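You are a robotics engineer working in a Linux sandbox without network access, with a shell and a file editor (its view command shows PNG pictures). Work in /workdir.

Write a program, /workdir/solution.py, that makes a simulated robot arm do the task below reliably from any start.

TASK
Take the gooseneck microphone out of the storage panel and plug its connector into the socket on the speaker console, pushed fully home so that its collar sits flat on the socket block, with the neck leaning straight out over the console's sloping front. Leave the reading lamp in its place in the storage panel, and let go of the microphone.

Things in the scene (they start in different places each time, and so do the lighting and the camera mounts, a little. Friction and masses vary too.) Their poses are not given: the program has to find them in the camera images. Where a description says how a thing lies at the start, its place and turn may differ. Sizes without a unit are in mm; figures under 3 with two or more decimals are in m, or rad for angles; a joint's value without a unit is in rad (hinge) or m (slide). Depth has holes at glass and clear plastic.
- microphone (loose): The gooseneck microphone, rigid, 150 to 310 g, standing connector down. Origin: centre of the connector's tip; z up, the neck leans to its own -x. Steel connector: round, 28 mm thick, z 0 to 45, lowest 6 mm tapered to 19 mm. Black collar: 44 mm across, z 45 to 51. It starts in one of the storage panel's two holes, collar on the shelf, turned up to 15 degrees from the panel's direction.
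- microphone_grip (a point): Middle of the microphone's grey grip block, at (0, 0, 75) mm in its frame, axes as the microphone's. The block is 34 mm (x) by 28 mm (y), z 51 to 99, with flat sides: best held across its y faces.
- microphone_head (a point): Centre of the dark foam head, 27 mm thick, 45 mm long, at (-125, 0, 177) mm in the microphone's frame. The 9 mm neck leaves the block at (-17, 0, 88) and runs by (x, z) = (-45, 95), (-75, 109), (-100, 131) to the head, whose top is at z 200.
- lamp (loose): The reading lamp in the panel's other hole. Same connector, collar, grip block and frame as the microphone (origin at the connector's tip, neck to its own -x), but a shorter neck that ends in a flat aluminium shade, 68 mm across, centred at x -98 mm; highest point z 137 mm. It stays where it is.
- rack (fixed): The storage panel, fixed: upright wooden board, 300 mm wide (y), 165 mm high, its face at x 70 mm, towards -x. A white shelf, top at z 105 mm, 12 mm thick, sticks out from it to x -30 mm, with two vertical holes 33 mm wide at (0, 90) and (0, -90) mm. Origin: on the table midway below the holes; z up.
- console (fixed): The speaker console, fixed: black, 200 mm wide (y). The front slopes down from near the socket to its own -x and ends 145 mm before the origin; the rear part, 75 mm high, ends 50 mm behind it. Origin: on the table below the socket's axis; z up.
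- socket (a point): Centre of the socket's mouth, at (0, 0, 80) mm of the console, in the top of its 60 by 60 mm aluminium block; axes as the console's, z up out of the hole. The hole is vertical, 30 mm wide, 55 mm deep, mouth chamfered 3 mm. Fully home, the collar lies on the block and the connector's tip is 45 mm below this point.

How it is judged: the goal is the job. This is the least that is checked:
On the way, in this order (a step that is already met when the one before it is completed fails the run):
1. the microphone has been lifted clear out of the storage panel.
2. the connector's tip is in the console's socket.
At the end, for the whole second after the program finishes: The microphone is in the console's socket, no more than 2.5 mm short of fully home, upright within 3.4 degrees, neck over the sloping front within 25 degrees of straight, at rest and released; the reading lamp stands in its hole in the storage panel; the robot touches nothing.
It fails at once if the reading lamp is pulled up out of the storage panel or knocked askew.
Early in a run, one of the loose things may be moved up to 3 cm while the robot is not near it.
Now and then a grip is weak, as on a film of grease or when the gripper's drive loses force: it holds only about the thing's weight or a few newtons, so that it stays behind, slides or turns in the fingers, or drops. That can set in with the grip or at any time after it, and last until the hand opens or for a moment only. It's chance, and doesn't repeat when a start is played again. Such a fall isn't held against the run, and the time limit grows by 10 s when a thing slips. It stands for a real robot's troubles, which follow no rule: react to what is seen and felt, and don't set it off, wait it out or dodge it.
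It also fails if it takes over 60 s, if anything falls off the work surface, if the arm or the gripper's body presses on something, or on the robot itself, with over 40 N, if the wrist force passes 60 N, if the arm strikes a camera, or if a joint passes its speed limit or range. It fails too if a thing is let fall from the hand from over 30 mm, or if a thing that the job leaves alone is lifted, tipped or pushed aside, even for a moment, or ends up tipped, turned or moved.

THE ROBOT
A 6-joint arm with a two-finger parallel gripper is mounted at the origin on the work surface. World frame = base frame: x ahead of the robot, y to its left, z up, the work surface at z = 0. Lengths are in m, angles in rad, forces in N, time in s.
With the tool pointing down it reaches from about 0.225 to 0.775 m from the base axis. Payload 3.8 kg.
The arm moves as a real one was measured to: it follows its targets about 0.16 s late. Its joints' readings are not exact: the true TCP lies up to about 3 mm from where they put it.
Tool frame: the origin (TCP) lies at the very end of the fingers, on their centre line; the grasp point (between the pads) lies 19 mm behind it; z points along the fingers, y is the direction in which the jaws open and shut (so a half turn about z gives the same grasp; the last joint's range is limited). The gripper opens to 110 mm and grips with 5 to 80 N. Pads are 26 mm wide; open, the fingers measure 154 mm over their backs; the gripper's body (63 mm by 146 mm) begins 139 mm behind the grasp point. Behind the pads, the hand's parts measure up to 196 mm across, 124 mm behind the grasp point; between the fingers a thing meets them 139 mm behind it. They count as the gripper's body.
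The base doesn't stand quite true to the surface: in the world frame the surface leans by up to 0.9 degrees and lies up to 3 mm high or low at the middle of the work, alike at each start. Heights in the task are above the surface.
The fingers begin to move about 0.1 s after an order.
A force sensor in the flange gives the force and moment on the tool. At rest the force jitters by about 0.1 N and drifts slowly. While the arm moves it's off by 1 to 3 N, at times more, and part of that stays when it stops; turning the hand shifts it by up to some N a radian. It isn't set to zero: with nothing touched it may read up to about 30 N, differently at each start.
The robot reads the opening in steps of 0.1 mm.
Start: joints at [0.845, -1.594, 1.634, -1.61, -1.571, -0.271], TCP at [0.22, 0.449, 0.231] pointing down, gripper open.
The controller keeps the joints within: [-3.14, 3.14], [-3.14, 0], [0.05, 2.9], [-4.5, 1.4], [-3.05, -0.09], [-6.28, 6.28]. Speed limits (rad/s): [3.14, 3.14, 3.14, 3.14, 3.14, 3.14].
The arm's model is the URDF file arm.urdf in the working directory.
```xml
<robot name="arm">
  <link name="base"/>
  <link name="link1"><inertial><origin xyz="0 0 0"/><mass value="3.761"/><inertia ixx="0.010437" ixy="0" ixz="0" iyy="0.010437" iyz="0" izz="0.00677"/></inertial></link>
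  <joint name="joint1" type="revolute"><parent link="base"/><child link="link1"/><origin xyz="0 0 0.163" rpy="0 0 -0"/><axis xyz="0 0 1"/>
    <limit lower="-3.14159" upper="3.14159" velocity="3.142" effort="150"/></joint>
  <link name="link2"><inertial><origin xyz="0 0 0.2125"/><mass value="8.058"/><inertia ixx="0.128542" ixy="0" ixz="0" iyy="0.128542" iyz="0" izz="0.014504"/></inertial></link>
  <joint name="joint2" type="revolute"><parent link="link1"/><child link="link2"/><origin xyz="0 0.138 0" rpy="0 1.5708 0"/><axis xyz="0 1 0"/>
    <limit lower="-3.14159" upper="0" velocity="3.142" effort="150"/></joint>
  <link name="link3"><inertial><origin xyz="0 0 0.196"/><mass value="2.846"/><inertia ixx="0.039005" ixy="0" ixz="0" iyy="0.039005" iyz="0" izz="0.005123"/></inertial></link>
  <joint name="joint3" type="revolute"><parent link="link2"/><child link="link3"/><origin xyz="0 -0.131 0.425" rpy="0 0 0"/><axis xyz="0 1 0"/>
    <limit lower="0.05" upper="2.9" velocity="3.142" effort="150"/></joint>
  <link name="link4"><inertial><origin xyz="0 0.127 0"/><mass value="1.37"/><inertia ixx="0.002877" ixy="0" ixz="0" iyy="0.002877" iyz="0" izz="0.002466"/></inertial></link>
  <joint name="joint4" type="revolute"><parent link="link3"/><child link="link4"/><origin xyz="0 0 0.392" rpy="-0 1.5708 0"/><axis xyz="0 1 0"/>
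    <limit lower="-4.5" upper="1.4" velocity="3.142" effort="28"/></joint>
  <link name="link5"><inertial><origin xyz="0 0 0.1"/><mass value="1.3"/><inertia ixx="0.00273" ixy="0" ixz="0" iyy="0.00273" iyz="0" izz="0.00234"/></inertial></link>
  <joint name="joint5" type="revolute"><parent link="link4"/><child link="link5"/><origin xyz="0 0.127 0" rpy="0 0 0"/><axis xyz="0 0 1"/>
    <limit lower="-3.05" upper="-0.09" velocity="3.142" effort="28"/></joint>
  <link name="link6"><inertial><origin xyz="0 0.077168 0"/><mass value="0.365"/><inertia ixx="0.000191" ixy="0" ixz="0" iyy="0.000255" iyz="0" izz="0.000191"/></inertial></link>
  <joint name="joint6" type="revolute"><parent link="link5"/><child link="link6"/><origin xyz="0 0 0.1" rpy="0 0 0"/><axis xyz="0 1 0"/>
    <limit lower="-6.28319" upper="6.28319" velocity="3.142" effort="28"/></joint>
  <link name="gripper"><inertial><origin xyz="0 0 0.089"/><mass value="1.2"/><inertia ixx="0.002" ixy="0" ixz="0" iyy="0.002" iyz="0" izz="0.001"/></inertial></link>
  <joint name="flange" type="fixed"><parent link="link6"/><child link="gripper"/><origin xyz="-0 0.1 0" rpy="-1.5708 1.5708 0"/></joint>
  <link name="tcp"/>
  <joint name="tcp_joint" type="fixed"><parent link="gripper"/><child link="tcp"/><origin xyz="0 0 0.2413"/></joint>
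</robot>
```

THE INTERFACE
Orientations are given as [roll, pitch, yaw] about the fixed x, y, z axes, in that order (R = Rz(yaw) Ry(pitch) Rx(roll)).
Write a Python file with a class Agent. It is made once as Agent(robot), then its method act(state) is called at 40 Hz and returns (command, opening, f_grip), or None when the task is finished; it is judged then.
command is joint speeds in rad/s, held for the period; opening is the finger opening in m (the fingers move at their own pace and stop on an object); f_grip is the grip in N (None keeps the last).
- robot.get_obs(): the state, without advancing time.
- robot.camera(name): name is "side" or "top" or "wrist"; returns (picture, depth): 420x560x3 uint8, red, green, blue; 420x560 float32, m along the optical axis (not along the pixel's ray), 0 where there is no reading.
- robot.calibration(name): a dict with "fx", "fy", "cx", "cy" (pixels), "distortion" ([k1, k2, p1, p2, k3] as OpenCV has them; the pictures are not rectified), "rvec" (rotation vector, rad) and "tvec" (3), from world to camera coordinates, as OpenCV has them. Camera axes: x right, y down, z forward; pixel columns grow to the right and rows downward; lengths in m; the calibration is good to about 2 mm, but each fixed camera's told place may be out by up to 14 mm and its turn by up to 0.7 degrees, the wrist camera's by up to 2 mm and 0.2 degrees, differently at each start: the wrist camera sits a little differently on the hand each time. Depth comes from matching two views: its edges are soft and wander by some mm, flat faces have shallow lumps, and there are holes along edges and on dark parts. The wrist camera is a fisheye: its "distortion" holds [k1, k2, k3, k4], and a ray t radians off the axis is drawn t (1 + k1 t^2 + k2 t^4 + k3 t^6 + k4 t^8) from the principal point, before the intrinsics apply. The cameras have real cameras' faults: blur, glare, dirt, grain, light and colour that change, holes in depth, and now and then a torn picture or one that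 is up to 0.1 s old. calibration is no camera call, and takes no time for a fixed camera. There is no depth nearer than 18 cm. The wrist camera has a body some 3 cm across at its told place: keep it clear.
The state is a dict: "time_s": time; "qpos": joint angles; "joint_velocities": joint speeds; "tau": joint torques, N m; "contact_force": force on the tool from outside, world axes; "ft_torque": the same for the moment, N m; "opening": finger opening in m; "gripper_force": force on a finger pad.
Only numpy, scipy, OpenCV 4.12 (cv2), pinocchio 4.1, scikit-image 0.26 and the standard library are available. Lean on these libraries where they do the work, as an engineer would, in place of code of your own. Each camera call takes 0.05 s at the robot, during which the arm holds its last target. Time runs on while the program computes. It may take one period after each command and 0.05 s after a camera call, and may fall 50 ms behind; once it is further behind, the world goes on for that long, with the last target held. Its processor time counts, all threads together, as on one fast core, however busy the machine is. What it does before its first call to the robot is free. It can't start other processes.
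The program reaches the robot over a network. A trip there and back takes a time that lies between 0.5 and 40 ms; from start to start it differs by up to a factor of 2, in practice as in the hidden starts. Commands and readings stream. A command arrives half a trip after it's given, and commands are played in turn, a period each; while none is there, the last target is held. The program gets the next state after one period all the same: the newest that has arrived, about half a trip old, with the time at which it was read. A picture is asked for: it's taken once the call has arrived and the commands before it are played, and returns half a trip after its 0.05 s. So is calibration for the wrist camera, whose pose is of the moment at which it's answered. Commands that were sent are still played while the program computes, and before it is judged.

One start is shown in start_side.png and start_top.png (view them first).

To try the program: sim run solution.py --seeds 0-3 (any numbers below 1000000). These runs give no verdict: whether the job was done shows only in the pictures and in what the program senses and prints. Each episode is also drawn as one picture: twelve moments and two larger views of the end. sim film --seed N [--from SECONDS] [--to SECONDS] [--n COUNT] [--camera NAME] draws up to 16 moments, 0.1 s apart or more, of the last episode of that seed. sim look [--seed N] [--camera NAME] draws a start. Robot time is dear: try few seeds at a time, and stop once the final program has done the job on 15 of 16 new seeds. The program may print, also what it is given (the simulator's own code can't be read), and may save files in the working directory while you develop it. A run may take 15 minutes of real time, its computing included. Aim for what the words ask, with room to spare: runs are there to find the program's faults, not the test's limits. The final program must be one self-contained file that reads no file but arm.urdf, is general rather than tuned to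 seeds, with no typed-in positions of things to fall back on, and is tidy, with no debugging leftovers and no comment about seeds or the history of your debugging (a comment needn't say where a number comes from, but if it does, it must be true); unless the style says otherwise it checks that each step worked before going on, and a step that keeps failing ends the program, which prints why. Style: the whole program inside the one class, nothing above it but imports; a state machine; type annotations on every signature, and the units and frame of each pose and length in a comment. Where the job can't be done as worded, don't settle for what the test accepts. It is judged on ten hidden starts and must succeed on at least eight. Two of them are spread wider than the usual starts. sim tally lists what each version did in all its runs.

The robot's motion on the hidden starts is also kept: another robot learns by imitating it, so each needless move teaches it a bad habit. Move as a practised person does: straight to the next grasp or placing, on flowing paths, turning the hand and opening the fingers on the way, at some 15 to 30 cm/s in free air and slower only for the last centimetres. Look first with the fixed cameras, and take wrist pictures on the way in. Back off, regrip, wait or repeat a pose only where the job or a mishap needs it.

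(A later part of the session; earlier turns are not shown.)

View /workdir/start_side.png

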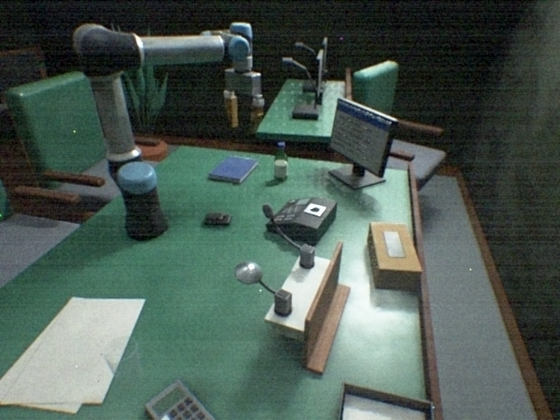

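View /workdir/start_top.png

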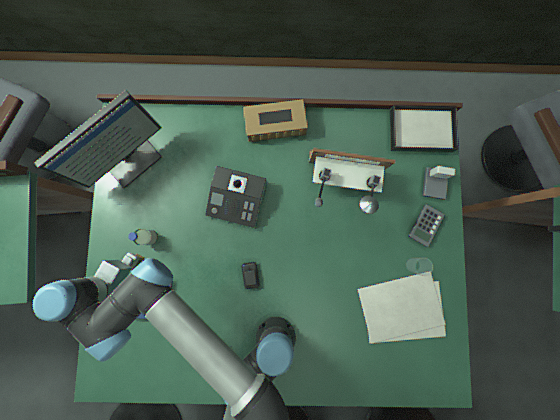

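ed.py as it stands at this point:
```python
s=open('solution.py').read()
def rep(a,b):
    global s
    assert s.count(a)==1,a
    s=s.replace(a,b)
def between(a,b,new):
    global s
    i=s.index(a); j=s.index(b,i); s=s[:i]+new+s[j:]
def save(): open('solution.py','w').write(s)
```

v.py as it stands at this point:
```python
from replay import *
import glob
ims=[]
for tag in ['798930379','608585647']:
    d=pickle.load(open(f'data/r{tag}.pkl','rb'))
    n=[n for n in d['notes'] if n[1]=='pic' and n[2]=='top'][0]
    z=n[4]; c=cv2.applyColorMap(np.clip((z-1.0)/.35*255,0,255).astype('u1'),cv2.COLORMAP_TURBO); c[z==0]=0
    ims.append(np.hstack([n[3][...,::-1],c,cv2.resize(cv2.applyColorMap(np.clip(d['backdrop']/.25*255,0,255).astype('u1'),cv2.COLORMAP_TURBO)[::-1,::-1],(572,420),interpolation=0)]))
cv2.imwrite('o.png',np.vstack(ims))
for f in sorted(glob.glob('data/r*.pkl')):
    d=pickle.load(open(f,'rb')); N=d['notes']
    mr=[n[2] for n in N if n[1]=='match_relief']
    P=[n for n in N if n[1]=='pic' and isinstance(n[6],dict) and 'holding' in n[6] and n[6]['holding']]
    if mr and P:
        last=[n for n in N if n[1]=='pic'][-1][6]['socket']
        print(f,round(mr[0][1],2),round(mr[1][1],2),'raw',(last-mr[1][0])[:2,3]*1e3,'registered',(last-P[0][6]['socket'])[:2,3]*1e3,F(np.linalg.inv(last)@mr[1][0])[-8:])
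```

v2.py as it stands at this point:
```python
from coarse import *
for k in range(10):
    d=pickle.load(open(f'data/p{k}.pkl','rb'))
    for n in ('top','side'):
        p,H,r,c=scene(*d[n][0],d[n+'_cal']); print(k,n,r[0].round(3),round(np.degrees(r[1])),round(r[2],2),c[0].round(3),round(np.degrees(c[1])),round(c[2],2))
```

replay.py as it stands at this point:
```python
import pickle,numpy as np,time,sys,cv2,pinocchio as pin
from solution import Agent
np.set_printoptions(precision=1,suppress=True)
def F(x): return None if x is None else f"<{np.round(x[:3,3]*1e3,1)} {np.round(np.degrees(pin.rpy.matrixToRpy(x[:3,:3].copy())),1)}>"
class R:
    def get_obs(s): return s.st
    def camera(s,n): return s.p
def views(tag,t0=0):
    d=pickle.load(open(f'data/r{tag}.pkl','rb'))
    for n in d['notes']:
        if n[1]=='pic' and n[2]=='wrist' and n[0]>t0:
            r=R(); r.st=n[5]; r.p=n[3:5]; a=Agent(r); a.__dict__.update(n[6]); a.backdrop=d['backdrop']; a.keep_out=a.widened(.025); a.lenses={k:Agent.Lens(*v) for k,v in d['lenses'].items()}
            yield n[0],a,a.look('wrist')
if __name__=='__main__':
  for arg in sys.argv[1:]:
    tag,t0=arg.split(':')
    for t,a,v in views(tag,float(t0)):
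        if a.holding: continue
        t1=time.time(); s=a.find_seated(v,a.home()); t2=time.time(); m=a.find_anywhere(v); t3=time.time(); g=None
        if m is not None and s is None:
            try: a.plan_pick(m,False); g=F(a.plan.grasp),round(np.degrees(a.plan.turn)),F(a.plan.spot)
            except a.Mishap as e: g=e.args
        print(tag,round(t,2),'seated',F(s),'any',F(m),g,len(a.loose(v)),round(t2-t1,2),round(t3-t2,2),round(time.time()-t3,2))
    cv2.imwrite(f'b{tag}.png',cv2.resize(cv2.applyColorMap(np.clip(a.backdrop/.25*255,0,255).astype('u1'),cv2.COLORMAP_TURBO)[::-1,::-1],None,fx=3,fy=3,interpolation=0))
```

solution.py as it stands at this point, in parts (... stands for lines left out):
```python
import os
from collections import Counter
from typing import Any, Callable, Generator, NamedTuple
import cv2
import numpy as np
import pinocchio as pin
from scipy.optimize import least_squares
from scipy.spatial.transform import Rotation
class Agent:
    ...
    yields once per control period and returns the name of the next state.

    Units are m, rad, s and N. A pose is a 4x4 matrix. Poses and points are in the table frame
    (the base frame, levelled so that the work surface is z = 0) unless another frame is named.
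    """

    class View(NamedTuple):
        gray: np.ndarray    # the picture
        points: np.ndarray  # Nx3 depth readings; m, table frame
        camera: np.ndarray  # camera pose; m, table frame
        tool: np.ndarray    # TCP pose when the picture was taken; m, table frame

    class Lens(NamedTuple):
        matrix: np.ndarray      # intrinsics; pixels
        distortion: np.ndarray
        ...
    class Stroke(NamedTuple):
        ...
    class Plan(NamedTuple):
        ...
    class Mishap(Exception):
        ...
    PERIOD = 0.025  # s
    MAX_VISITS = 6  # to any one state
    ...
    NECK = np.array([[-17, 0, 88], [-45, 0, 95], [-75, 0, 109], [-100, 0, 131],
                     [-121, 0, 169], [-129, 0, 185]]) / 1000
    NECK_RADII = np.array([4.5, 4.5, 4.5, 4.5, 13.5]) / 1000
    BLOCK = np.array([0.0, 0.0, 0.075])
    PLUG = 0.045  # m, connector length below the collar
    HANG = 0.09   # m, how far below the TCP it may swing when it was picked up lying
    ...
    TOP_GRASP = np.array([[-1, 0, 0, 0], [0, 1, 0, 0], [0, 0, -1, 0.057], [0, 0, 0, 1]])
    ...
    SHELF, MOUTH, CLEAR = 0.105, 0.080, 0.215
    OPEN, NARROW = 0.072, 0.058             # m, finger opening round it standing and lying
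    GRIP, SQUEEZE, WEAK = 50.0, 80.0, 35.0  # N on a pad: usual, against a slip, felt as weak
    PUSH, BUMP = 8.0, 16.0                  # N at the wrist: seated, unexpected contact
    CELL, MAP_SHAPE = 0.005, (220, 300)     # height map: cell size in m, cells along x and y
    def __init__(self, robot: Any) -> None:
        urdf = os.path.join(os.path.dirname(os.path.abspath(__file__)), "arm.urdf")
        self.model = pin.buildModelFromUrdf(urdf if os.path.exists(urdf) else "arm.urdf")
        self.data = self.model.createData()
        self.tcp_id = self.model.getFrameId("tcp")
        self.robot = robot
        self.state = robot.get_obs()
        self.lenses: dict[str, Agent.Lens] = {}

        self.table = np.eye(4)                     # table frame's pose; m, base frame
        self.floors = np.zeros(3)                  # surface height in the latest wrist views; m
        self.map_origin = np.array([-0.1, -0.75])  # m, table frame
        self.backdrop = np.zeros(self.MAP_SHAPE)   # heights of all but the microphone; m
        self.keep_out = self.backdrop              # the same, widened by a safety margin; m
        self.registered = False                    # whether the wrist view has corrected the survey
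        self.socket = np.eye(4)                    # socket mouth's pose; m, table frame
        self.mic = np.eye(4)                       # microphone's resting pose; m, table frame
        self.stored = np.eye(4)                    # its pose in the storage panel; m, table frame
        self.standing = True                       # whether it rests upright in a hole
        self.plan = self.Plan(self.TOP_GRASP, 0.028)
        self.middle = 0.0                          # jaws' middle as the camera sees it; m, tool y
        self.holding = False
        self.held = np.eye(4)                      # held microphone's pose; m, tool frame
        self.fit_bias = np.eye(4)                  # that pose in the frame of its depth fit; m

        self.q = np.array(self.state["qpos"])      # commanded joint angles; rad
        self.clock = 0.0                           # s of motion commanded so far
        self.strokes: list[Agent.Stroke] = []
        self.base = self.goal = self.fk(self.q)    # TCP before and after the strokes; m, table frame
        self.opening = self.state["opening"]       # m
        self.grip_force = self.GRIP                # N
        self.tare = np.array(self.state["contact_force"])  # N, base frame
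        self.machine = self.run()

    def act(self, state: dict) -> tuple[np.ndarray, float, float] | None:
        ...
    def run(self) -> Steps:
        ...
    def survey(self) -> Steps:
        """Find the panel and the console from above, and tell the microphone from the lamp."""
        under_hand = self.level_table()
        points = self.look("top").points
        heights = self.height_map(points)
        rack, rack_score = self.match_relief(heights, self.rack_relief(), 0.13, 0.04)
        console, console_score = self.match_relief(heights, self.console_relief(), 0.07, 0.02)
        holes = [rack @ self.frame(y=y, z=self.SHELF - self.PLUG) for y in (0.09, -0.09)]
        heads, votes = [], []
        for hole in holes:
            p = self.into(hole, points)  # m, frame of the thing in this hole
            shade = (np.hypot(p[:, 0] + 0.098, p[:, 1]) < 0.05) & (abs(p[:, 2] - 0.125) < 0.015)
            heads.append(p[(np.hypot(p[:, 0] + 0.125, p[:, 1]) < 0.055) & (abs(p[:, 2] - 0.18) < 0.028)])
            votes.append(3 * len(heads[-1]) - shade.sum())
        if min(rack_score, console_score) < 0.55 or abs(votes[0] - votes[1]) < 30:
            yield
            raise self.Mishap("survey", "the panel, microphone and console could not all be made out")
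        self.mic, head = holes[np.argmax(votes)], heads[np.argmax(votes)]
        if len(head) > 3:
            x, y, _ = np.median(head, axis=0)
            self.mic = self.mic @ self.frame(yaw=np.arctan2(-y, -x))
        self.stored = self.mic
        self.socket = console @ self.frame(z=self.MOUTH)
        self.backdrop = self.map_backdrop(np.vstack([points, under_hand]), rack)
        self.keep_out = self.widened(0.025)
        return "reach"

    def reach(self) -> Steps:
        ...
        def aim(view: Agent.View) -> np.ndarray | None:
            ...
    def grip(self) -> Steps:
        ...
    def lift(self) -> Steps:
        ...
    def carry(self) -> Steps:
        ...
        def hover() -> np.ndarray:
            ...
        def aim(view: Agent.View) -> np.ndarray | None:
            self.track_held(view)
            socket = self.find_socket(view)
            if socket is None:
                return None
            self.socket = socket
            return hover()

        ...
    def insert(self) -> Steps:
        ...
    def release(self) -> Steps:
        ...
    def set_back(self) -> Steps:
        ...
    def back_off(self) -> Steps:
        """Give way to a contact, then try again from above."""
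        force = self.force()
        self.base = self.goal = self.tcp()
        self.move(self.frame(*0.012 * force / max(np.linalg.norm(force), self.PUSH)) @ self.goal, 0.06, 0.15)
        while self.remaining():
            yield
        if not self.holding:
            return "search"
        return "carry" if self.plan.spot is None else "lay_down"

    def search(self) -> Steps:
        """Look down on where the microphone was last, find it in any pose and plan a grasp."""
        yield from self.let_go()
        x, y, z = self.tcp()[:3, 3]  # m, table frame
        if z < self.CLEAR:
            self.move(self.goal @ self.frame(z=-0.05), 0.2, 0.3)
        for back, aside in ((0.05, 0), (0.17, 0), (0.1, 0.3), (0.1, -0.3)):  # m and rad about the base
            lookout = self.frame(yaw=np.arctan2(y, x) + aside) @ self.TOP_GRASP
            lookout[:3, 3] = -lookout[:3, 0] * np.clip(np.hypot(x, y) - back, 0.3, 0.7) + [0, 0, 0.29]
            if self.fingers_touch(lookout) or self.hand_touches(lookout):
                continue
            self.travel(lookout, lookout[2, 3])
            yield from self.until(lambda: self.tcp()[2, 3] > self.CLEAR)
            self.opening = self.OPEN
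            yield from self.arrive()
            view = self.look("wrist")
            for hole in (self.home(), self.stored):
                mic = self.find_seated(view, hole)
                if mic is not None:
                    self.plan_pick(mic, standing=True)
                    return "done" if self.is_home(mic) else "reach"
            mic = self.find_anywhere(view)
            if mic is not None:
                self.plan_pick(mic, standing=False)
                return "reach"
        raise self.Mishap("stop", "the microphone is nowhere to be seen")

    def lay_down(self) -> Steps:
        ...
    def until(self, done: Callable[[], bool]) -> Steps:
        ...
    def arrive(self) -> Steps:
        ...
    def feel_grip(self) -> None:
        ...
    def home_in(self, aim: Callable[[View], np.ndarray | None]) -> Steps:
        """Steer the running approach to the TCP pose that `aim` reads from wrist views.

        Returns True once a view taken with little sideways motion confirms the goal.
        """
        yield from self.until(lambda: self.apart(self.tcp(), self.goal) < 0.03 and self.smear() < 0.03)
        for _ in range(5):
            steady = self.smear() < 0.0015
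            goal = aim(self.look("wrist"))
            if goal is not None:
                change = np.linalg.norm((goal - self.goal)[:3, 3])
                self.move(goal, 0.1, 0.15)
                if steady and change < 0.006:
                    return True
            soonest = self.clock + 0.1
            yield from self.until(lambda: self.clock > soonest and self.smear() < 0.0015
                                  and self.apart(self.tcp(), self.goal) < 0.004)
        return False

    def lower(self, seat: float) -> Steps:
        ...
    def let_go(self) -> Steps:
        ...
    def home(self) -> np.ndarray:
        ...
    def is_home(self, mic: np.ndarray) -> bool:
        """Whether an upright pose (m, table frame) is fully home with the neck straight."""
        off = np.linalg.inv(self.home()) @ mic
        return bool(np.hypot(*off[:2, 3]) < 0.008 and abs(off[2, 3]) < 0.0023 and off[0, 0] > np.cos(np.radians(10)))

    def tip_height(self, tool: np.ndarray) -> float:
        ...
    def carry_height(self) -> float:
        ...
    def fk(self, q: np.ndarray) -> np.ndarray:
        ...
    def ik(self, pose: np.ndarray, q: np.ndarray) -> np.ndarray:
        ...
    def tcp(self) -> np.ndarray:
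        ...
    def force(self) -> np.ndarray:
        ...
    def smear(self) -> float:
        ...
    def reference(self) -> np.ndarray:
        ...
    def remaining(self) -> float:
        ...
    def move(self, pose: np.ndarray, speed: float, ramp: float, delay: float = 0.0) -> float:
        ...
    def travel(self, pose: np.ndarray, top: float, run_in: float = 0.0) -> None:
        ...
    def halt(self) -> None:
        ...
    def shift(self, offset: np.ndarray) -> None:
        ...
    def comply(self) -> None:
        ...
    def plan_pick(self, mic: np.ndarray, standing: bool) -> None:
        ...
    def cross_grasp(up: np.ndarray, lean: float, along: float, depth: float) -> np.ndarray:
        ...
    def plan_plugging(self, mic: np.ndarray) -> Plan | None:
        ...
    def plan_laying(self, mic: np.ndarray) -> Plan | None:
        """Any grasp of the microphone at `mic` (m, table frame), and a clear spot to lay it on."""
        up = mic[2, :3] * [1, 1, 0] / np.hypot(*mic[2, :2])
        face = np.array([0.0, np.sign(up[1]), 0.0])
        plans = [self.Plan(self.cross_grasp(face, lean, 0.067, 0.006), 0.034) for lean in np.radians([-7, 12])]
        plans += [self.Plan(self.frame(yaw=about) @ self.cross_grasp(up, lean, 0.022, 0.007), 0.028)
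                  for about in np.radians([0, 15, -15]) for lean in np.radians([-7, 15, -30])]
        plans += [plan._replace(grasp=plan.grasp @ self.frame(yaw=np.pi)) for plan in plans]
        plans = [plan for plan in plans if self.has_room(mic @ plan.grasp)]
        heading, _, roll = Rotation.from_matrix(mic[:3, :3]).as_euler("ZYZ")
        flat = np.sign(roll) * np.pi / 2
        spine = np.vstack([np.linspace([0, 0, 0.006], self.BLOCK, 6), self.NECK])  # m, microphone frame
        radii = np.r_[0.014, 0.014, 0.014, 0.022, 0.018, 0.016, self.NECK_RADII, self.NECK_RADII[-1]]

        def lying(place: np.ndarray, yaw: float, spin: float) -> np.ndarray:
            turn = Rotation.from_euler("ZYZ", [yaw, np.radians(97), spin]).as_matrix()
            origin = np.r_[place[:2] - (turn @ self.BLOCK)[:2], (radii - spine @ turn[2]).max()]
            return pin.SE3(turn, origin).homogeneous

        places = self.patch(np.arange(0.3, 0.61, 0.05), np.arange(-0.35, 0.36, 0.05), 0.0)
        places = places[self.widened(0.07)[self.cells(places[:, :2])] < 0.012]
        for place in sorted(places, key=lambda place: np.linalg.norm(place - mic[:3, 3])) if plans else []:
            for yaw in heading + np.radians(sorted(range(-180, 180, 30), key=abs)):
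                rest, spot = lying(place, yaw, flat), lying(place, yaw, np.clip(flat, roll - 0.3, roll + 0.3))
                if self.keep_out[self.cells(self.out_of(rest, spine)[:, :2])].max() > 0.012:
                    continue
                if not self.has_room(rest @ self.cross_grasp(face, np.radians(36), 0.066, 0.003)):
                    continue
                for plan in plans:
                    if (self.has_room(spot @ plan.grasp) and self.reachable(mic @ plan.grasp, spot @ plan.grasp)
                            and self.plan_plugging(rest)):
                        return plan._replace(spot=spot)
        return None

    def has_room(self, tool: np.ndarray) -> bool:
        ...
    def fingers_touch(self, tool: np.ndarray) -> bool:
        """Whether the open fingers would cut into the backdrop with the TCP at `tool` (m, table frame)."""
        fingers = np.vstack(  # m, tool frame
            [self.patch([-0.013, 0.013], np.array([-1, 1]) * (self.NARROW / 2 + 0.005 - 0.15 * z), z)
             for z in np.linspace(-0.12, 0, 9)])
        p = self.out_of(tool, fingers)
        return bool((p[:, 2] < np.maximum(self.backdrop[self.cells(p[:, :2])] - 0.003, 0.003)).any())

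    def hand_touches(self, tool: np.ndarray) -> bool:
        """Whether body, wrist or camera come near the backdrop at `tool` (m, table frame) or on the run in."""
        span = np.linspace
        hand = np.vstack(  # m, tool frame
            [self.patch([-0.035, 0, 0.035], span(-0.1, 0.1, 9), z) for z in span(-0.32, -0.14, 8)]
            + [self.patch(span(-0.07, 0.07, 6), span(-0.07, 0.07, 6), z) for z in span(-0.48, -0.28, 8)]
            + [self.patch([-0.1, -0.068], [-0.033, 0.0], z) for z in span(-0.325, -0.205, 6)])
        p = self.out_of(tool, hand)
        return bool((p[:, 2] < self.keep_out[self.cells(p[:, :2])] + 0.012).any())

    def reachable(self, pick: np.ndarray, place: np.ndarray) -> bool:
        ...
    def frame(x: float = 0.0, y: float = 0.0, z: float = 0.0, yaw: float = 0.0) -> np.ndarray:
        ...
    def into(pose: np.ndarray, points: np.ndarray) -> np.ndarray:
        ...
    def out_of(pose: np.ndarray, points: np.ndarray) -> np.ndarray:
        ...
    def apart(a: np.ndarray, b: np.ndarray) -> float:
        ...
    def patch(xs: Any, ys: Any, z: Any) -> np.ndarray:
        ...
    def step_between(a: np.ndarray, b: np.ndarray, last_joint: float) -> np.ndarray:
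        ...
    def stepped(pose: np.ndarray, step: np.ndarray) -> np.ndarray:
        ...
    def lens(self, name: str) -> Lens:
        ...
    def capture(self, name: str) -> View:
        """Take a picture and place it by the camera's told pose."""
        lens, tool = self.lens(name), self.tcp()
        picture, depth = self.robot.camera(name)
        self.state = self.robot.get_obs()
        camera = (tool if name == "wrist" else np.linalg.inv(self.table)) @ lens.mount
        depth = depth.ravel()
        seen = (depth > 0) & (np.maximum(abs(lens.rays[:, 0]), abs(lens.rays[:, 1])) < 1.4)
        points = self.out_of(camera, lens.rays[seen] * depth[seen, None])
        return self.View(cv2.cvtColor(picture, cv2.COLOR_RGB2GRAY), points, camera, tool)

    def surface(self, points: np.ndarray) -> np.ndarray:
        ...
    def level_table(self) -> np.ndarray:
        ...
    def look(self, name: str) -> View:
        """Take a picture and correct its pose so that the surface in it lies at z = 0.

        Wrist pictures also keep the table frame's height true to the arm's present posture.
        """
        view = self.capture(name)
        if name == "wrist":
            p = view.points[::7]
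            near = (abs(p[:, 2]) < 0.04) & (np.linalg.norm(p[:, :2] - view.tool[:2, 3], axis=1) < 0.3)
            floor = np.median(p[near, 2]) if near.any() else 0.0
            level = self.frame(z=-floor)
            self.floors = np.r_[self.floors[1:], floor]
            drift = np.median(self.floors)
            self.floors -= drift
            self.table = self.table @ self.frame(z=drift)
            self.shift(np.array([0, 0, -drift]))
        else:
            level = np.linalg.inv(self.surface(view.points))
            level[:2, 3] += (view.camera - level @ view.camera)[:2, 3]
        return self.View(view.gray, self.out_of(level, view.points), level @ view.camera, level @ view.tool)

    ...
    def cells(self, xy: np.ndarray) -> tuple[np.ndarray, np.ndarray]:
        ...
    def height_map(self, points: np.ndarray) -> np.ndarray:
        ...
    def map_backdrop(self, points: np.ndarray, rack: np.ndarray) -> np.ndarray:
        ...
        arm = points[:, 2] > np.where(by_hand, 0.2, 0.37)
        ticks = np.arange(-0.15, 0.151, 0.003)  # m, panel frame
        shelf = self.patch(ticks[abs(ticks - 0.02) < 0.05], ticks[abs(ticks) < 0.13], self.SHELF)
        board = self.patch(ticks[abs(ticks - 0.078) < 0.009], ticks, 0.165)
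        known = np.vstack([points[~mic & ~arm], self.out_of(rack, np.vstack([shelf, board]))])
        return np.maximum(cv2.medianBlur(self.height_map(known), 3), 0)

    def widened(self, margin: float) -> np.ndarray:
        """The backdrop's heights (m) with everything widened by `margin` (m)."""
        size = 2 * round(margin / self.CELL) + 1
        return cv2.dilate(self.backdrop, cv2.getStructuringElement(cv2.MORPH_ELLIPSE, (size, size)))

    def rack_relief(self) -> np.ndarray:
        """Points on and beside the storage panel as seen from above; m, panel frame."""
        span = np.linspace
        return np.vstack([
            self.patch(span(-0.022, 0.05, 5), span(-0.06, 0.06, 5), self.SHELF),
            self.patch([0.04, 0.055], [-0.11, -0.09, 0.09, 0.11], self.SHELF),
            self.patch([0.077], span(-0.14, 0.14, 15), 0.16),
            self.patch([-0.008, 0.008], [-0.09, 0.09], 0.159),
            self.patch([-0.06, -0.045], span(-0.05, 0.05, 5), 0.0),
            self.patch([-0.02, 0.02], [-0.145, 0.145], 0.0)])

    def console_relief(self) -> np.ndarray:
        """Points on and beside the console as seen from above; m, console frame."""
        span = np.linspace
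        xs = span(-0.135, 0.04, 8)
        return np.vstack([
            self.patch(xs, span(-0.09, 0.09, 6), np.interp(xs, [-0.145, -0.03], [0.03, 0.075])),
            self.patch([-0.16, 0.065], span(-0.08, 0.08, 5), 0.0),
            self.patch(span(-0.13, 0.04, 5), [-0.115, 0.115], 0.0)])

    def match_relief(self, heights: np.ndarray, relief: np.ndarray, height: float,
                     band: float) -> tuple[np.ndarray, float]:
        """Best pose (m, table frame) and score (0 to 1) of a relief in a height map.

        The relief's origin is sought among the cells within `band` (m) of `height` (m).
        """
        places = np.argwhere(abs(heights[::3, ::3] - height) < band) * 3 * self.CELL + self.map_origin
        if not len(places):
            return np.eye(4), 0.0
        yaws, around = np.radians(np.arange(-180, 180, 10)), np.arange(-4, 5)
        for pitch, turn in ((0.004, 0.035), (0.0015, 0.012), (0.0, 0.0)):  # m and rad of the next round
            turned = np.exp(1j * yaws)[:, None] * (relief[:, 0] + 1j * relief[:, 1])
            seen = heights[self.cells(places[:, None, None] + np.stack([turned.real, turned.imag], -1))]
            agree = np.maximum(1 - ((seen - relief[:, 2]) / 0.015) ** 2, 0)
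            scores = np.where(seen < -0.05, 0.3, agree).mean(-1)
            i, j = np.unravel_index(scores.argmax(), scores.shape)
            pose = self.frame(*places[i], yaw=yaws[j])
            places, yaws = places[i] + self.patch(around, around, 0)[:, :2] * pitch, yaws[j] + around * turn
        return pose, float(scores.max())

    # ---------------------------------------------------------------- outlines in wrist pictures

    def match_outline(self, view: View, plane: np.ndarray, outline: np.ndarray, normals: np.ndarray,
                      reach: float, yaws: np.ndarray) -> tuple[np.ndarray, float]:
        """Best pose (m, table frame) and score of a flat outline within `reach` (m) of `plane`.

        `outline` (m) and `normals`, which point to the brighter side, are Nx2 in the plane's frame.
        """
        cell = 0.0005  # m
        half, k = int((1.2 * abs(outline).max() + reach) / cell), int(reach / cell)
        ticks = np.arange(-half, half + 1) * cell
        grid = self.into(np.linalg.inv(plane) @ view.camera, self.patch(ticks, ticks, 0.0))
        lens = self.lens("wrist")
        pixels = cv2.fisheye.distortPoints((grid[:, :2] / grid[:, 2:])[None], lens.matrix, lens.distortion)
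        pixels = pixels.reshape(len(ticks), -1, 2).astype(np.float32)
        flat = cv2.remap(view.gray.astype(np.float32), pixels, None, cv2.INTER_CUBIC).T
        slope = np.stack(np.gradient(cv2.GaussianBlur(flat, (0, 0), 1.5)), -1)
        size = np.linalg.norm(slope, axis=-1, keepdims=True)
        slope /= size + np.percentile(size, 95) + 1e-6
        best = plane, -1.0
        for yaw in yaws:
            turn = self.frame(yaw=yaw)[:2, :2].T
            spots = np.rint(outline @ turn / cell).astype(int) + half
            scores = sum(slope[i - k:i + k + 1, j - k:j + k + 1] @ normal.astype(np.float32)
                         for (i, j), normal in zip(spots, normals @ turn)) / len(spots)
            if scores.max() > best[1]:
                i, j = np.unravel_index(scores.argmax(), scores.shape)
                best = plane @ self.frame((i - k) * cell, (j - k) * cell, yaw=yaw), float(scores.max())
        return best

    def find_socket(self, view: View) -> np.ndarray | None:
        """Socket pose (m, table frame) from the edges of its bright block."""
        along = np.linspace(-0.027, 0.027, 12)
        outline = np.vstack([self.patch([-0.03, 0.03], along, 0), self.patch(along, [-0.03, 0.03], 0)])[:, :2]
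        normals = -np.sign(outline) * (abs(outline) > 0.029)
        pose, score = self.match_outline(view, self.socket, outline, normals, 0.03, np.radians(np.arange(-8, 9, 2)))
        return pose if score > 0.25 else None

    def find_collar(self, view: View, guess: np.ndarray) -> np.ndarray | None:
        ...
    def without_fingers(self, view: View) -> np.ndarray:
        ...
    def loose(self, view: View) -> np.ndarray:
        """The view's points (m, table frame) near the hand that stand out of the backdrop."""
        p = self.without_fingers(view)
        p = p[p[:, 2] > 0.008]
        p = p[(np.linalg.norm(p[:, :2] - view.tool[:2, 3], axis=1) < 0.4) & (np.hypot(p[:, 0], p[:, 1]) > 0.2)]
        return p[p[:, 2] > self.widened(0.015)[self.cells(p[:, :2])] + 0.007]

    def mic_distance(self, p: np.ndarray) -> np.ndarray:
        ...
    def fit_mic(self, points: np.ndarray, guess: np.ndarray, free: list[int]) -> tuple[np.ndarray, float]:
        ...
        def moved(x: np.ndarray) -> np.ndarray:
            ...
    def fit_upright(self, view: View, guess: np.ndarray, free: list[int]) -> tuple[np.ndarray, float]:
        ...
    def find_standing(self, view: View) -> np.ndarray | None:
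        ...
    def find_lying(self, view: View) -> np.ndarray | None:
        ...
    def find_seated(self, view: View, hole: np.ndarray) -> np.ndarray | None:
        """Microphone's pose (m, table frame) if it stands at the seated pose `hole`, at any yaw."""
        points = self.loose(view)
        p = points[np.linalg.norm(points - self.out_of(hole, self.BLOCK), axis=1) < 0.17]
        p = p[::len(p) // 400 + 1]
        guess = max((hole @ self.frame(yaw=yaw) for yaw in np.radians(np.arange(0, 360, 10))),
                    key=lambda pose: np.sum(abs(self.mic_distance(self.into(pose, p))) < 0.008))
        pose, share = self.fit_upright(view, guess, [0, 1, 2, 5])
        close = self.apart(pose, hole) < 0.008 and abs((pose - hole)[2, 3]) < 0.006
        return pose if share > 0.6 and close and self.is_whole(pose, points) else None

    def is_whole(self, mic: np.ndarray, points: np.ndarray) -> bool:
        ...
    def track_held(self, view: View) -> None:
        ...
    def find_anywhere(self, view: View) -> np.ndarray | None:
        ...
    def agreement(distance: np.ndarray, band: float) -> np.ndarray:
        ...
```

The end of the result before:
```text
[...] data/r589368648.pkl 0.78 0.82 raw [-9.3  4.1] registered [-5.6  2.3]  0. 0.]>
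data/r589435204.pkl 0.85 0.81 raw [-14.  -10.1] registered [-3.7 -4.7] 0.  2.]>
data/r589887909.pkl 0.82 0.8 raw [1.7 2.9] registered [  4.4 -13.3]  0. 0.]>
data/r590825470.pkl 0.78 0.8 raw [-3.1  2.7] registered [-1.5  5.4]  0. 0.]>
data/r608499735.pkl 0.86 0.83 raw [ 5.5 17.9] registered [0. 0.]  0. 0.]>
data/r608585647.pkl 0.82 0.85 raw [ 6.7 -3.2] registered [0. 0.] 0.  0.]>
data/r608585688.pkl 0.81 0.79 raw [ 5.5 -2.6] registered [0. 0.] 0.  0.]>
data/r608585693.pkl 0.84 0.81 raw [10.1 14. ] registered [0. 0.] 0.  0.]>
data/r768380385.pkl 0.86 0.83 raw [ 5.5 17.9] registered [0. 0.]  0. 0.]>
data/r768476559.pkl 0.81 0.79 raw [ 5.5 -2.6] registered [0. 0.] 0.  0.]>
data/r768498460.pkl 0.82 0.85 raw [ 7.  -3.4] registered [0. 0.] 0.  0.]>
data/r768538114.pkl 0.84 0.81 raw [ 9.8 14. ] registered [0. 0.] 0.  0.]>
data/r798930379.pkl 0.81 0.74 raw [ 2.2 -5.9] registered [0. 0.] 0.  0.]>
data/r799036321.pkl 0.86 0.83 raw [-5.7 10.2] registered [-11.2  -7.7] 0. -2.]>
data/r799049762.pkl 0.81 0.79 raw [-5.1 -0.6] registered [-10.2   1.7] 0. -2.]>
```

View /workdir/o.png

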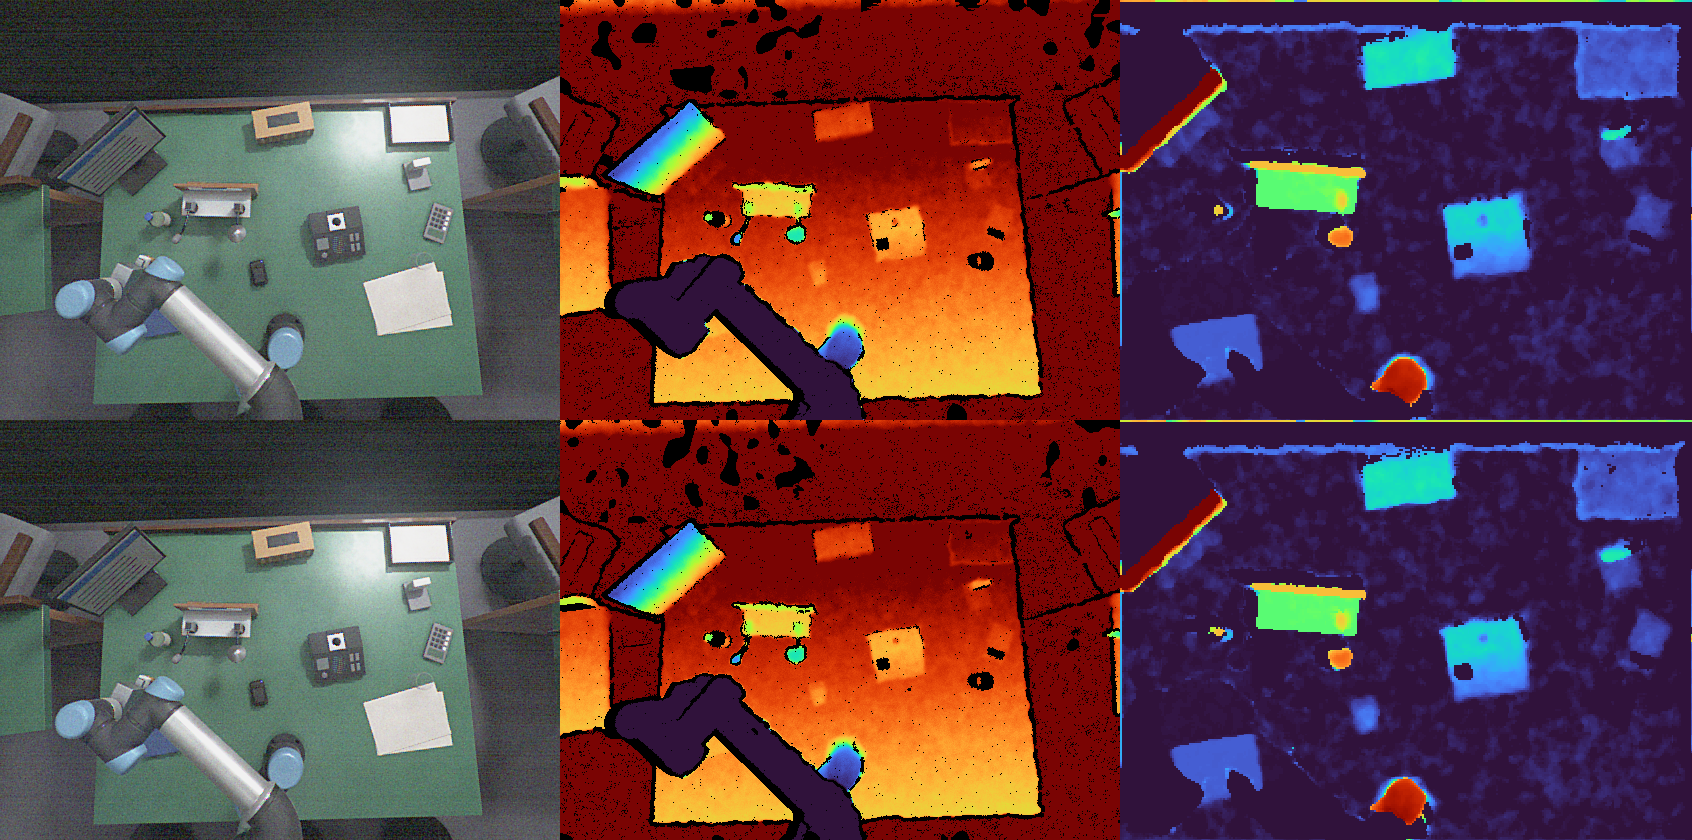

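```bash
cd /workdir; python3 - <<'E'
from ed import *
rep("""        gray: np.ndarray    # the picture
""","""        name: str           # the camera's
        gray: np.ndarray    # the picture
""")
rep("return self.View(cv2.cvtColor","return self.View(name, cv2.cvtColor")
rep("return self.View(view.gray, self.out_of(level, view.points), level @ view.camera, level @ view.tool)",
    "return view._replace(points=self.out_of(level, view.points), camera=level @ view.camera, tool=level @ view.tool)")
rep("""        points = self.look("top").points
""","""        view = self.look("top")
        points = view.points
""")
rep("""        holes = [rack @""","""        socket = self.find_socket(view, console @ self.frame(z=self.MOUTH), 0.055)
        holes = [rack @""")
rep("if min(rack_score, console_score) < 0.55 or abs","if socket is None or min(rack_score, console_score) < 0.55 or abs")
rep("""        self.stored = self.mic
        self.socket = console @ self.frame(z=self.MOUTH)
""","""        self.stored, self.socket = self.mic, socket
""")
rep("self.find_socket(view)\n","self.find_socket(view, self.socket, 0.03)\n")
rep('''    def find_socket(self, view: View) -> np.ndarray | None:
        """Socket pose (m, table frame) from the edges of its bright block."""''','''    def find_socket(self, view: View, guess: np.ndarray, reach: float) -> np.ndarray | None:
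        """Socket pose (m, table frame) within `reach` (m) of `guess`, from its bright block's edges."""''')
rep("self.match_outline(view, self.socket, outline, normals, 0.03, np.radians(np.arange(-8, 9, 2)))","self.match_outline(view, guess, outline, normals, reach, np.radians(np.arange(-8, 9, 2)))")
rep("        cell = 0.0005  # m\n","""        cell = 0.0005 if view.name == "wrist" else 0.0015  # m, about a third of a pixel
""")
rep("""        lens = self.lens("wrist")
        pixels = cv2.fisheye.distortPoints((grid[:, :2] / grid[:, 2:])[None], lens.matrix, lens.distortion)
""","""        lens = self.lens(view.name)
        if view.name == "wrist":
            pixels = cv2.fisheye.distortPoints((grid[:, :2] / grid[:, 2:])[None], lens.matrix, lens.distortion)
        else:
            pixels = cv2.projectPoints(grid, np.zeros(3), np.zeros(3), lens.matrix, lens.distortion)[0]
""")
rep("outlines in wrist pictures","outlines in pictures")
# relief: sharper outline, a further round
rep("""            self.patch([-0.16, 0.065], span(-0.08, 0.08, 5), 0.0),
            self.patch(span(-0.13, 0.04, 5), [-0.115, 0.115], 0.0)])""","""            self.patch([-0.165, 0.075], span(-0.08, 0.08, 7), 0.0),
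            self.patch(xs, [-0.14, -0.12, 0.12, 0.14], 0.0)])""")
rep("((0.004, 0.035), (0.0015, 0.012), (0.0, 0.0))","((0.007, 0.045), (0.003, 0.02), (0.0015, 0.01), (0.0, 0.0))")
rep("""        for pitch, turn in ((0.007, 0.045), (0.003, 0.02), (0.0015, 0.01), (0.0, 0.0)):  # m and rad of the next round
""","""        for pitch, turn in ((0.007, 0.045), (0.003, 0.02), (0.0015, 0.01), (0, 0)):  # m, rad: next round's
""")
# obstacles
rep("""        self.keep_out = self.backdrop              # the same, widened by a safety margin; m
""","""        self.finger_limit = self.backdrop          # least height for the fingers; m
        self.hand_limit = self.backdrop            # least height for the rest of the hand; m
        self.margin = 0.005                        # m, kept between the fingers and other things
""")
rep("""        self.keep_out = self.widened(0.025)
""","""        self.set_limits(self.backdrop)
""")
rep("""            if mic is not None:
                self.plan_pick(mic, standing=False)""","""            if mic is not None:
                others = self.without_fingers(view)
                others = others[self.mic_distance(self.into(mic, others)) > 0.015]
                self.set_limits(np.maximum(self.backdrop, cv2.medianBlur(self.height_map(others), 3)))
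                self.plan_pick(mic, standing=False)""")
rep("""        if not self.holding:
            return "search"
""","""        if not self.holding:
            self.margin += 0.005
            return "search"
""")
between("    def widened","    def rack_relief",'''    def widened(self, heights: np.ndarray, margin: float) -> np.ndarray:
        """A height map (m) with everything in it widened by `margin` (m)."""
        size = 2 * round(margin / self.CELL) + 1
        return cv2.dilate(heights, cv2.getStructuringElement(cv2.MORPH_ELLIPSE, (size, size)))

    def set_limits(self, heights: np.ndarray) -> None:
        """Derive from a height map (m) how low the fingers and the rest of the hand may go."""
        self.finger_limit = np.maximum(self.widened(heights, self.margin) - 0.004, 0.003)
        self.hand_limit = self.widened(heights, self.margin + 0.02) + 0.012

''')
rep("(p[:, 2] < np.maximum(self.backdrop[self.cells(p[:, :2])] - 0.003, 0.003)).any()","(p[:, 2] < self.finger_limit[self.cells(p[:, :2])]).any()")
rep("self.keep_out[self.cells(p[:, :2])] + 0.012","self.hand_limit[self.cells(p[:, :2])]")
rep("self.keep_out[self.cells(self.out_of(rest, spine)[:, :2])].max() > 0.012","self.hand_limit[self.cells(self.out_of(rest, spine)[:, :2])].max() > 0.024")
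rep("self.widened(0.07)","self.widened(self.backdrop, 0.07)")
rep("self.widened(0.015)","self.widened(self.backdrop, 0.015)")
rep("np.linspace(-0.12, 0, 9)","np.linspace(-0.12, 0, 13)")
rep("close = self.apart(pose, hole) < 0.008","close = self.apart(pose, hole) < 0.012")
rep("np.hypot(*off[:2, 3]) < 0.008 and","np.hypot(*off[:2, 3]) < 0.012 and")
rep("""        yield from self.until(lambda: self.apart(self.tcp(), self.goal) < 0.03 and self.smear() < 0.03)
        for _ in range(5):
            steady = self.smear() < 0.0015
""","""        def within(level: float, distance: float) -> bool:
            step = self.step_between(self.tcp(), self.goal, 0.0)
            return (np.hypot(*step[:2]) < level and np.linalg.norm(step[:3]) < distance
                    and np.linalg.norm(step[3:]) < 0.2)

        yield from self.until(lambda: within(0.03, 0.2))
        for _ in range(5):
            steady = self.smear() < 0.0015 and within(0.004, 0.1)
""")
rep("""self.clock > soonest and self.smear() < 0.0015
                                  and self.apart(self.tcp(), self.goal) < 0.004)""","""self.clock > soonest and self.smear() < 0.0015 and within(0.004, 0.1))""")
save()
E
sed -i 's/a.keep_out=a.widened(.025);/a.set_limits(a.backdrop);/' replay.py
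cat > v.py <<'E'
from replay import *
import glob
class R2:
    def get_obs(s): return s.st
    def camera(s,n): return s.p[n]
    def calibration(s,n): return s.c[n]
def run(a):
    sc=[]
    for nm in('match_relief','match_outline'):
        def w(*x,f=getattr(a,nm)): r=f(*x); sc.append(r); return r
        setattr(a,nm,w)
    t=time.time()
    try: list(a.survey())
    except a.Mishap as e: print(e)
    return sc,time.time()-t
for f in sorted(glob.glob('data/r*.pkl')):
    d=pickle.load(open(f,'rb')); N=d['notes']; P=[n for n in N if n[1]=='pic']
    r=R2(); r.st=P[0][5]; r.p={P[0][2]:P[0][3:5],P[1][2]:P[1][3:5]}; a=Agent(r)
    L={}
    for k,v in d['lenses'].items():
        if len(v)==3:
            px=np.mgrid[:420,:560][::-1].reshape(2,-1).T[:,None].astype('f4'); ry=(cv2.fisheye.undistortPoints if k=='wrist' else cv2.undistortPoints)(px,v[0],v[1])[:,0]; v=(v[0],v[1],np.c_[ry,np.ones(len(ry))],v[2])
        L[k]=Agent.Lens(*v)
    a.lenses=L; sc,t=run(a)
    S=[n[2] for n in N if n[1]=='socket']+[n[2][0] for n in N if n[1]=='match_outline' and abs(n[2][0][2,3]-.08)<1e-6]
    M=[n[4] for n in N if n[1]=='standing']+[n[2][0] for n in N if n[1]=='match_outline' and abs(n[2][0][2,3]-.107)<1e-6]
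    em=(M[1]-a.mic)[:2,3]*1e3; o=f'{f[6:15]} {[round(s[1],2) for s in sc]} {t:.2f} relief->outline {(a.socket-sc[1][0])[:2,3]*1e3} mic {em} {F(np.linalg.inv(M[1])@a.mic)[-7:]}'
    if S: es=(S[-1]-a.socket)[:2,3]*1e3; o+=f' sock {es} reg {es-em} {F(np.linalg.inv(S[-1])@a.socket)[-7:]}'
    print(o)
for k in range(10):
    d=pickle.load(open(f'data/p{k}.pkl','rb'))
    for i in (0,1):
        r=R2(); r.st=d['st']; r.p={n:d[n][i] for n in('top','wrist')}; r.c={n:d[n+'_cal'] for n in('top','wrist')}; a=Agent(r); sc,t=run(a)
        print(k,[round(s[1],2) for s in sc],F(a.mic),F(a.socket),(a.socket-sc[1][0])[:2,3]*1e3)
E
python3 v.py; grep -h -B1 'is_home True' data/*.txt | grep -E 'find_seated|fit_mic' | awk -F'[][]' '{print $2}' | awk '{printf "%s ",$3}'
```

```text
383559655 [0.84, 0.86, 0.42] 0.17 relief->outline [1.7 1.3] mic [4.9 1.7]   0.2]> sock [2.2 3.6] reg [-2.8  1.9]  -2.3]>
383559657 [0.83, 0.88, 0.57] 0.13 relief->outline [-1.5  1.5] mic [ 3.8 16.5]  -3.6]> sock [-1.1 10.4] reg [-4.9 -6. ] . -1.]>
412138972 [0.88, 0.86, 0.55] 0.13 relief->outline [-0.8 -2.9] mic [-3.9 -6.2]  -0.9]> sock [-3.9 -4.3] reg [0.1 1.9]   0.1]>
412220319 [0.86, 0.87, 0.55] 0.14 relief->outline [-1.3 -7.4] mic [ 9. -5.]   3.4]> sock [4.7 4.7] reg [-4.3  9.8] .  2.]>
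576567023 [0.84, 0.89, 0.55] 0.14 relief->outline [-2.5  3.4] mic [-7.  12.8] . -2.]> sock [-6.9 10.1] reg [ 0.2 -2.6]   0.4]>
576567029 [0.78, 0.86, 0.56] 0.14 relief->outline [1.5 0.3] mic [ 5.2 -1.2]   1.4]> sock [8.1 6.9] reg [2.9 8.2]  -0.7]>
576567075 [0.87, 0.82, 0.57] 0.15 relief->outline [-5.2  4.2] mic [ 9.2 -3.9]   0.4]> sock [ 9.6 -2.2] reg [0.4 1.7]  -1.3]>
576568945 [0.86, 0.87, 0.55] 0.13 relief->outline [-4.2 -2.2] mic [ 5.  -8.3]  -3.4]> sock [  2.6 -13.3] reg [-2.4 -5. ]   0.4]>
589368648 [0.77, 0.89, 0.49] 0.13 relief->outline [2.9 3.1] mic [-3.2  2.2]  -1.8]> sock [-8.3  2.1] reg [-5.1 -0.2]  -0.9]>
589435204 [0.83, 0.89, 0.56] 0.16 relief->outline [-5.8 -3.3] mic [-10.5  -5.7]  -3.9]> sock [-7.7 -8.2] reg [ 2.8 -2.5]  -0.2]>
589887909 [0.83, 0.85, 0.57] 0.14 relief->outline [ 0.4 -1.4] mic [ 1.  11.8]  -5.3]> sock [-0.2  2.8] reg [-1.1 -9. ]   1.1]>
590825470 [0.78, 0.84, 0.56] 0.13 relief->outline [-3.5  4.1] mic [-1.4 -3.2]   1.8]> sock [-2.1  3.1] reg [-0.7  6.3] . -1.]>
608499735 [0.86, 0.87, 0.56] 0.15 relief->outline [-1.5 -0.2] mic [ 6.  22.4]  -5.7]>
608585647 [0.82, 0.88, 0.56] 0.15 relief->outline [-0.6  4.5] mic [ 5.6 -4.1]   1.5]>
608585688 [0.82, 0.84, 0.53] 0.12 relief->outline [-3.6 -2.3] mic [ 4.5 -6.8]   1.2]>
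608585693 [0.84, 0.87, 0.52] 0.12 relief->outline [-0.8 -4.7] mic [ 9.9 14. ]  -3.8]>
750498722 [0.85, 0.87, 0.55] 0.13 relief->outline [-4.6 -6. ] mic [7.5 6.6] . -4.]> sock [5.6 1.4] reg [-1.9 -5.2] . -2.]>
750498743 [0.83, 0.84, 0.56] 0.11 relief->outline [-7.1 -2.8] mic [-13.5   2.8] . -0.]> sock [-4.8  4.1] reg [8.7 1.3]  -0.6]>
768380385 [0.86, 0.87, 0.56] 0.12 relief->outline [-1.5 -0.2] mic [ 6.  22.5]  -5.8]>
768476559 [0.82, 0.84, 0.53] 0.12 relief->outline [-3.6 -2.3] mic [ 4.4 -7.1]  -0.3]>
768498460 [0.82, 0.88, 0.56] 0.12 relief->outline [-0.6  4.5] mic [ 5.9 -4.2]   1.4]>
768538114 [0.84, 0.87, 0.52] 0.14 relief->outline [-0.8 -4.7] mic [ 9.6 14. ]  -4.7]>
794403075 [0.87, 0.83, 0.52] 0.13 relief->outline [-6.6 -4.6] mic [-4.   6.8]  -3.2]> sock [-4.4  4.2] reg [-0.4 -2.6]  -0.8]>
794432243 [0.85, 0.87, 0.57] 0.15 relief->outline [-1.6  5.2] mic [-7.8  1.6]  -0.1]> sock [-6.9  4.7] reg [1.  3.1]   0.2]>
794445086 [0.83, 0.87, 0.55] 0.15 relief->outline [-3.4  5.4] mic [-2.5  0.1]   2.1]> sock [8.7 3.8] reg [11.2  3.8]  -1.9]>
794456349 [0.86, 0.84, 0.55] 0.16 relief->outline [-6.2  0.2] mic [4.9 1.7]   0.1]> sock [-1.7  7.2] reg [-6.5  5.5]  -2.1]>
798930379 [0.81, 0.86, 0.57] 0.12 relief->outline [2.7 1.9] mic [7.6 5.4]  -1.3]>
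799036321 [0.86, 0.87, 0.56] 0.15 relief->outline [-1.5 -0.2] mic [ 6.  22.5]  -5.8]> sock [-4.2  9.4] reg [-10.2 -13.1] . -2.]>
799049762 [0.82, 0.84, 0.53] 0.13 relief->outline [-3.6 -2.3] mic [ 4.  -6.8] . -0.]> sock [ 6.  -6.8] reg [ 2. -0.]  -0.5]>
807916506 [0.83, 0.88, 0.56] 0.15 relief->outline [-8.5  4.1] mic [11.6 -8. ] .  3.]> sock [ 9.4 -3.9] reg [-2.1  4.1]  -0.1]>
809378147 [0.84, 0.85, 0.54] 0.12 relief->outline [ 4.3 -5.1] mic [14.8  5.6]  -1.8]> sock [13.8  8. ] reg [-1.   2.4]  -0.2]>
810651434 [0.83, 0.87, 0.55] 0.16 relief->outline [-3.5  8. ] mic [-6.1 11.4]  -0.2]> sock [ 0.4 15.3] reg [6.5 3.9] . -2.]>
821204028 [0.76, 0.85, 0.5] 0.11 relief->outline [-1.1 -8. ] mic [-5.  -5.5]  -4.4]> sock [-15.5  -9.6] reg [-10.5  -4.1]  -0.4]>
0 [0.82, 0.86, 0.56] <[556.7 366.   60. ] [ 0.   0.  -0.8]> <[ 614.  -274.2   80. ] [ 0.  -0.   6.3]> [-1.5 -0.2]
0 [0.83, 0.86, 0.56] <[559.4 364.4  60. ] [ 0.  -0.   0.4]> <[ 613.3 -273.2   80. ] [ 0.  -0.   7.1]> [-1.7  1.3]
1 [0.84, 0.88, 0.54] <[ 607.  -351.6   60. ] [ 0.  -0.   4.9]> <[452.6 260.   80. ] [ 0.  -0.   1.1]> [ 1.6 -6. ]
1 [0.84, 0.87, 0.55] <[ 610.4 -346.    60. ] [ 0.  -0.   7.7]> <[453.2 259.2  80. ] [ 0.   0.  -0.3]> [-2.8  3.2]
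2 [0.84, 0.88, 0.54] <[497.5 303.1  60. ] [  0.    0.  -17.8]> <[ 572.2 -195.6   80. ] [ 0.   0.  -8.3]> [-2.8  1.9]
2 [0.82, 0.87, 0.55] <[500.6 304.1  60. ] [  0.    0.  -18.3]> <[ 571. -195.   80.] [ 0.   0.  -8.3]> [-2.  5.]
3 [0.83, 0.85, 0.55] <[ 513.8 -187.6   60. ] [ 0.   0.  -9.4]> <[677.2 116.   80. ] [  0.    0.  -14.9]> [-8.8  2. ]
3 [0.84, 0.85, 0.55] <[ 507.6 -180.3   60. ] [ 0.   0.  -7.2]> <[677.8 118.2  80. ] [  0.    0.  -15.4]> [-6.2  0.2]
4 [0.85, 0.84, 0.51] <[ 565.4 -374.8   60. ] [ 0.  -0.   8.3]> <[626.  274.4  80. ] [ 0.  -0.   9.4]> [-6.  -0.6]
4 [0.81, 0.86, 0.52] <[ 564.8 -377.1   60. ] [ 0.  -0.   8.1]> <[626.3 273.1  80. ] [ 0.  -0.   9.4]> [-3.2  1.1]
5 [0.87, 0.85, 0.57] <[561.4  59.3  60. ] [ 0.   0.  -9.7]> <[ 498.8 -282.    80. ] [  0.    0.  -13.4]> [-2.7  7. ]
5 [0.86, 0.88, 0.57] <[560.  56.  60.] [  0.    0.  -12.1]> <[ 498.3 -282.8   80. ] [  0.    0.  -12.6]> [-0.2  4.7]
6 [0.82, 0.86, 0.56] <[519.4 215.3  60. ] [  0.    0.  -16.2]> <[ 612.9 -169.9   80. ] [ 0.   0.  -3.4]> [-1.1  4.6]
6 [0.82, 0.87, 0.56] <[521.1 225.6  60. ] [  0.    0.  -11.3]> <[ 612.8 -170.5   80. ] [ 0.   0.  -5.4]> [-7.2  2.5]
7 [0.86, 0.87, 0.54] <[557.5 -30.4  60. ] [  0.    0.  -14.5]> <[551.5 224.1  80. ] [ 0.  -0.   8.6]> [-5.5 -3.9]
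7 [0.84, 0.84, 0.53] <[559.2 -33.7  60. ] [  0.    0.  -15.7]> <[551.4 224.6  80. ] [ 0.  -0.  10.8]> [ 1.4 -7.4]
8 [0.84, 0.87, 0.55] <[492.8 314.7  60. ] [ 0.  0. -2.]> <[ 543.3 -230.5   80. ] [ 0.   0.  -5.4]> [0.3 3. ]
8 [0.85, 0.85, 0.56] <[492.4 314.7  60. ] [ 0.   0.  -1.5]> <[ 542.2 -231.7   80. ] [ 0.   0.  -4.3]> [-7.3  2.3]
9 [0.82, 0.85, 0.5] <[ 673.8 -255.9   60. ] [  0.    0.  -11.6]> <[580.2 275.5  80. ] [ 0.  -0.  13.2]> [-2.8 -7. ]
9 [0.76, 0.85, 0.5] <[ 668.1 -250.7   60. ] [  0.    0.  -10.1]> <[579.8 276.6  80. ] [ 0.  -0.  13.2]> [-3.7 -3.9]
35.8 34.8 37.2 35.9 35.6 35. 36.1 35. 35.9 35.9 36.5
```

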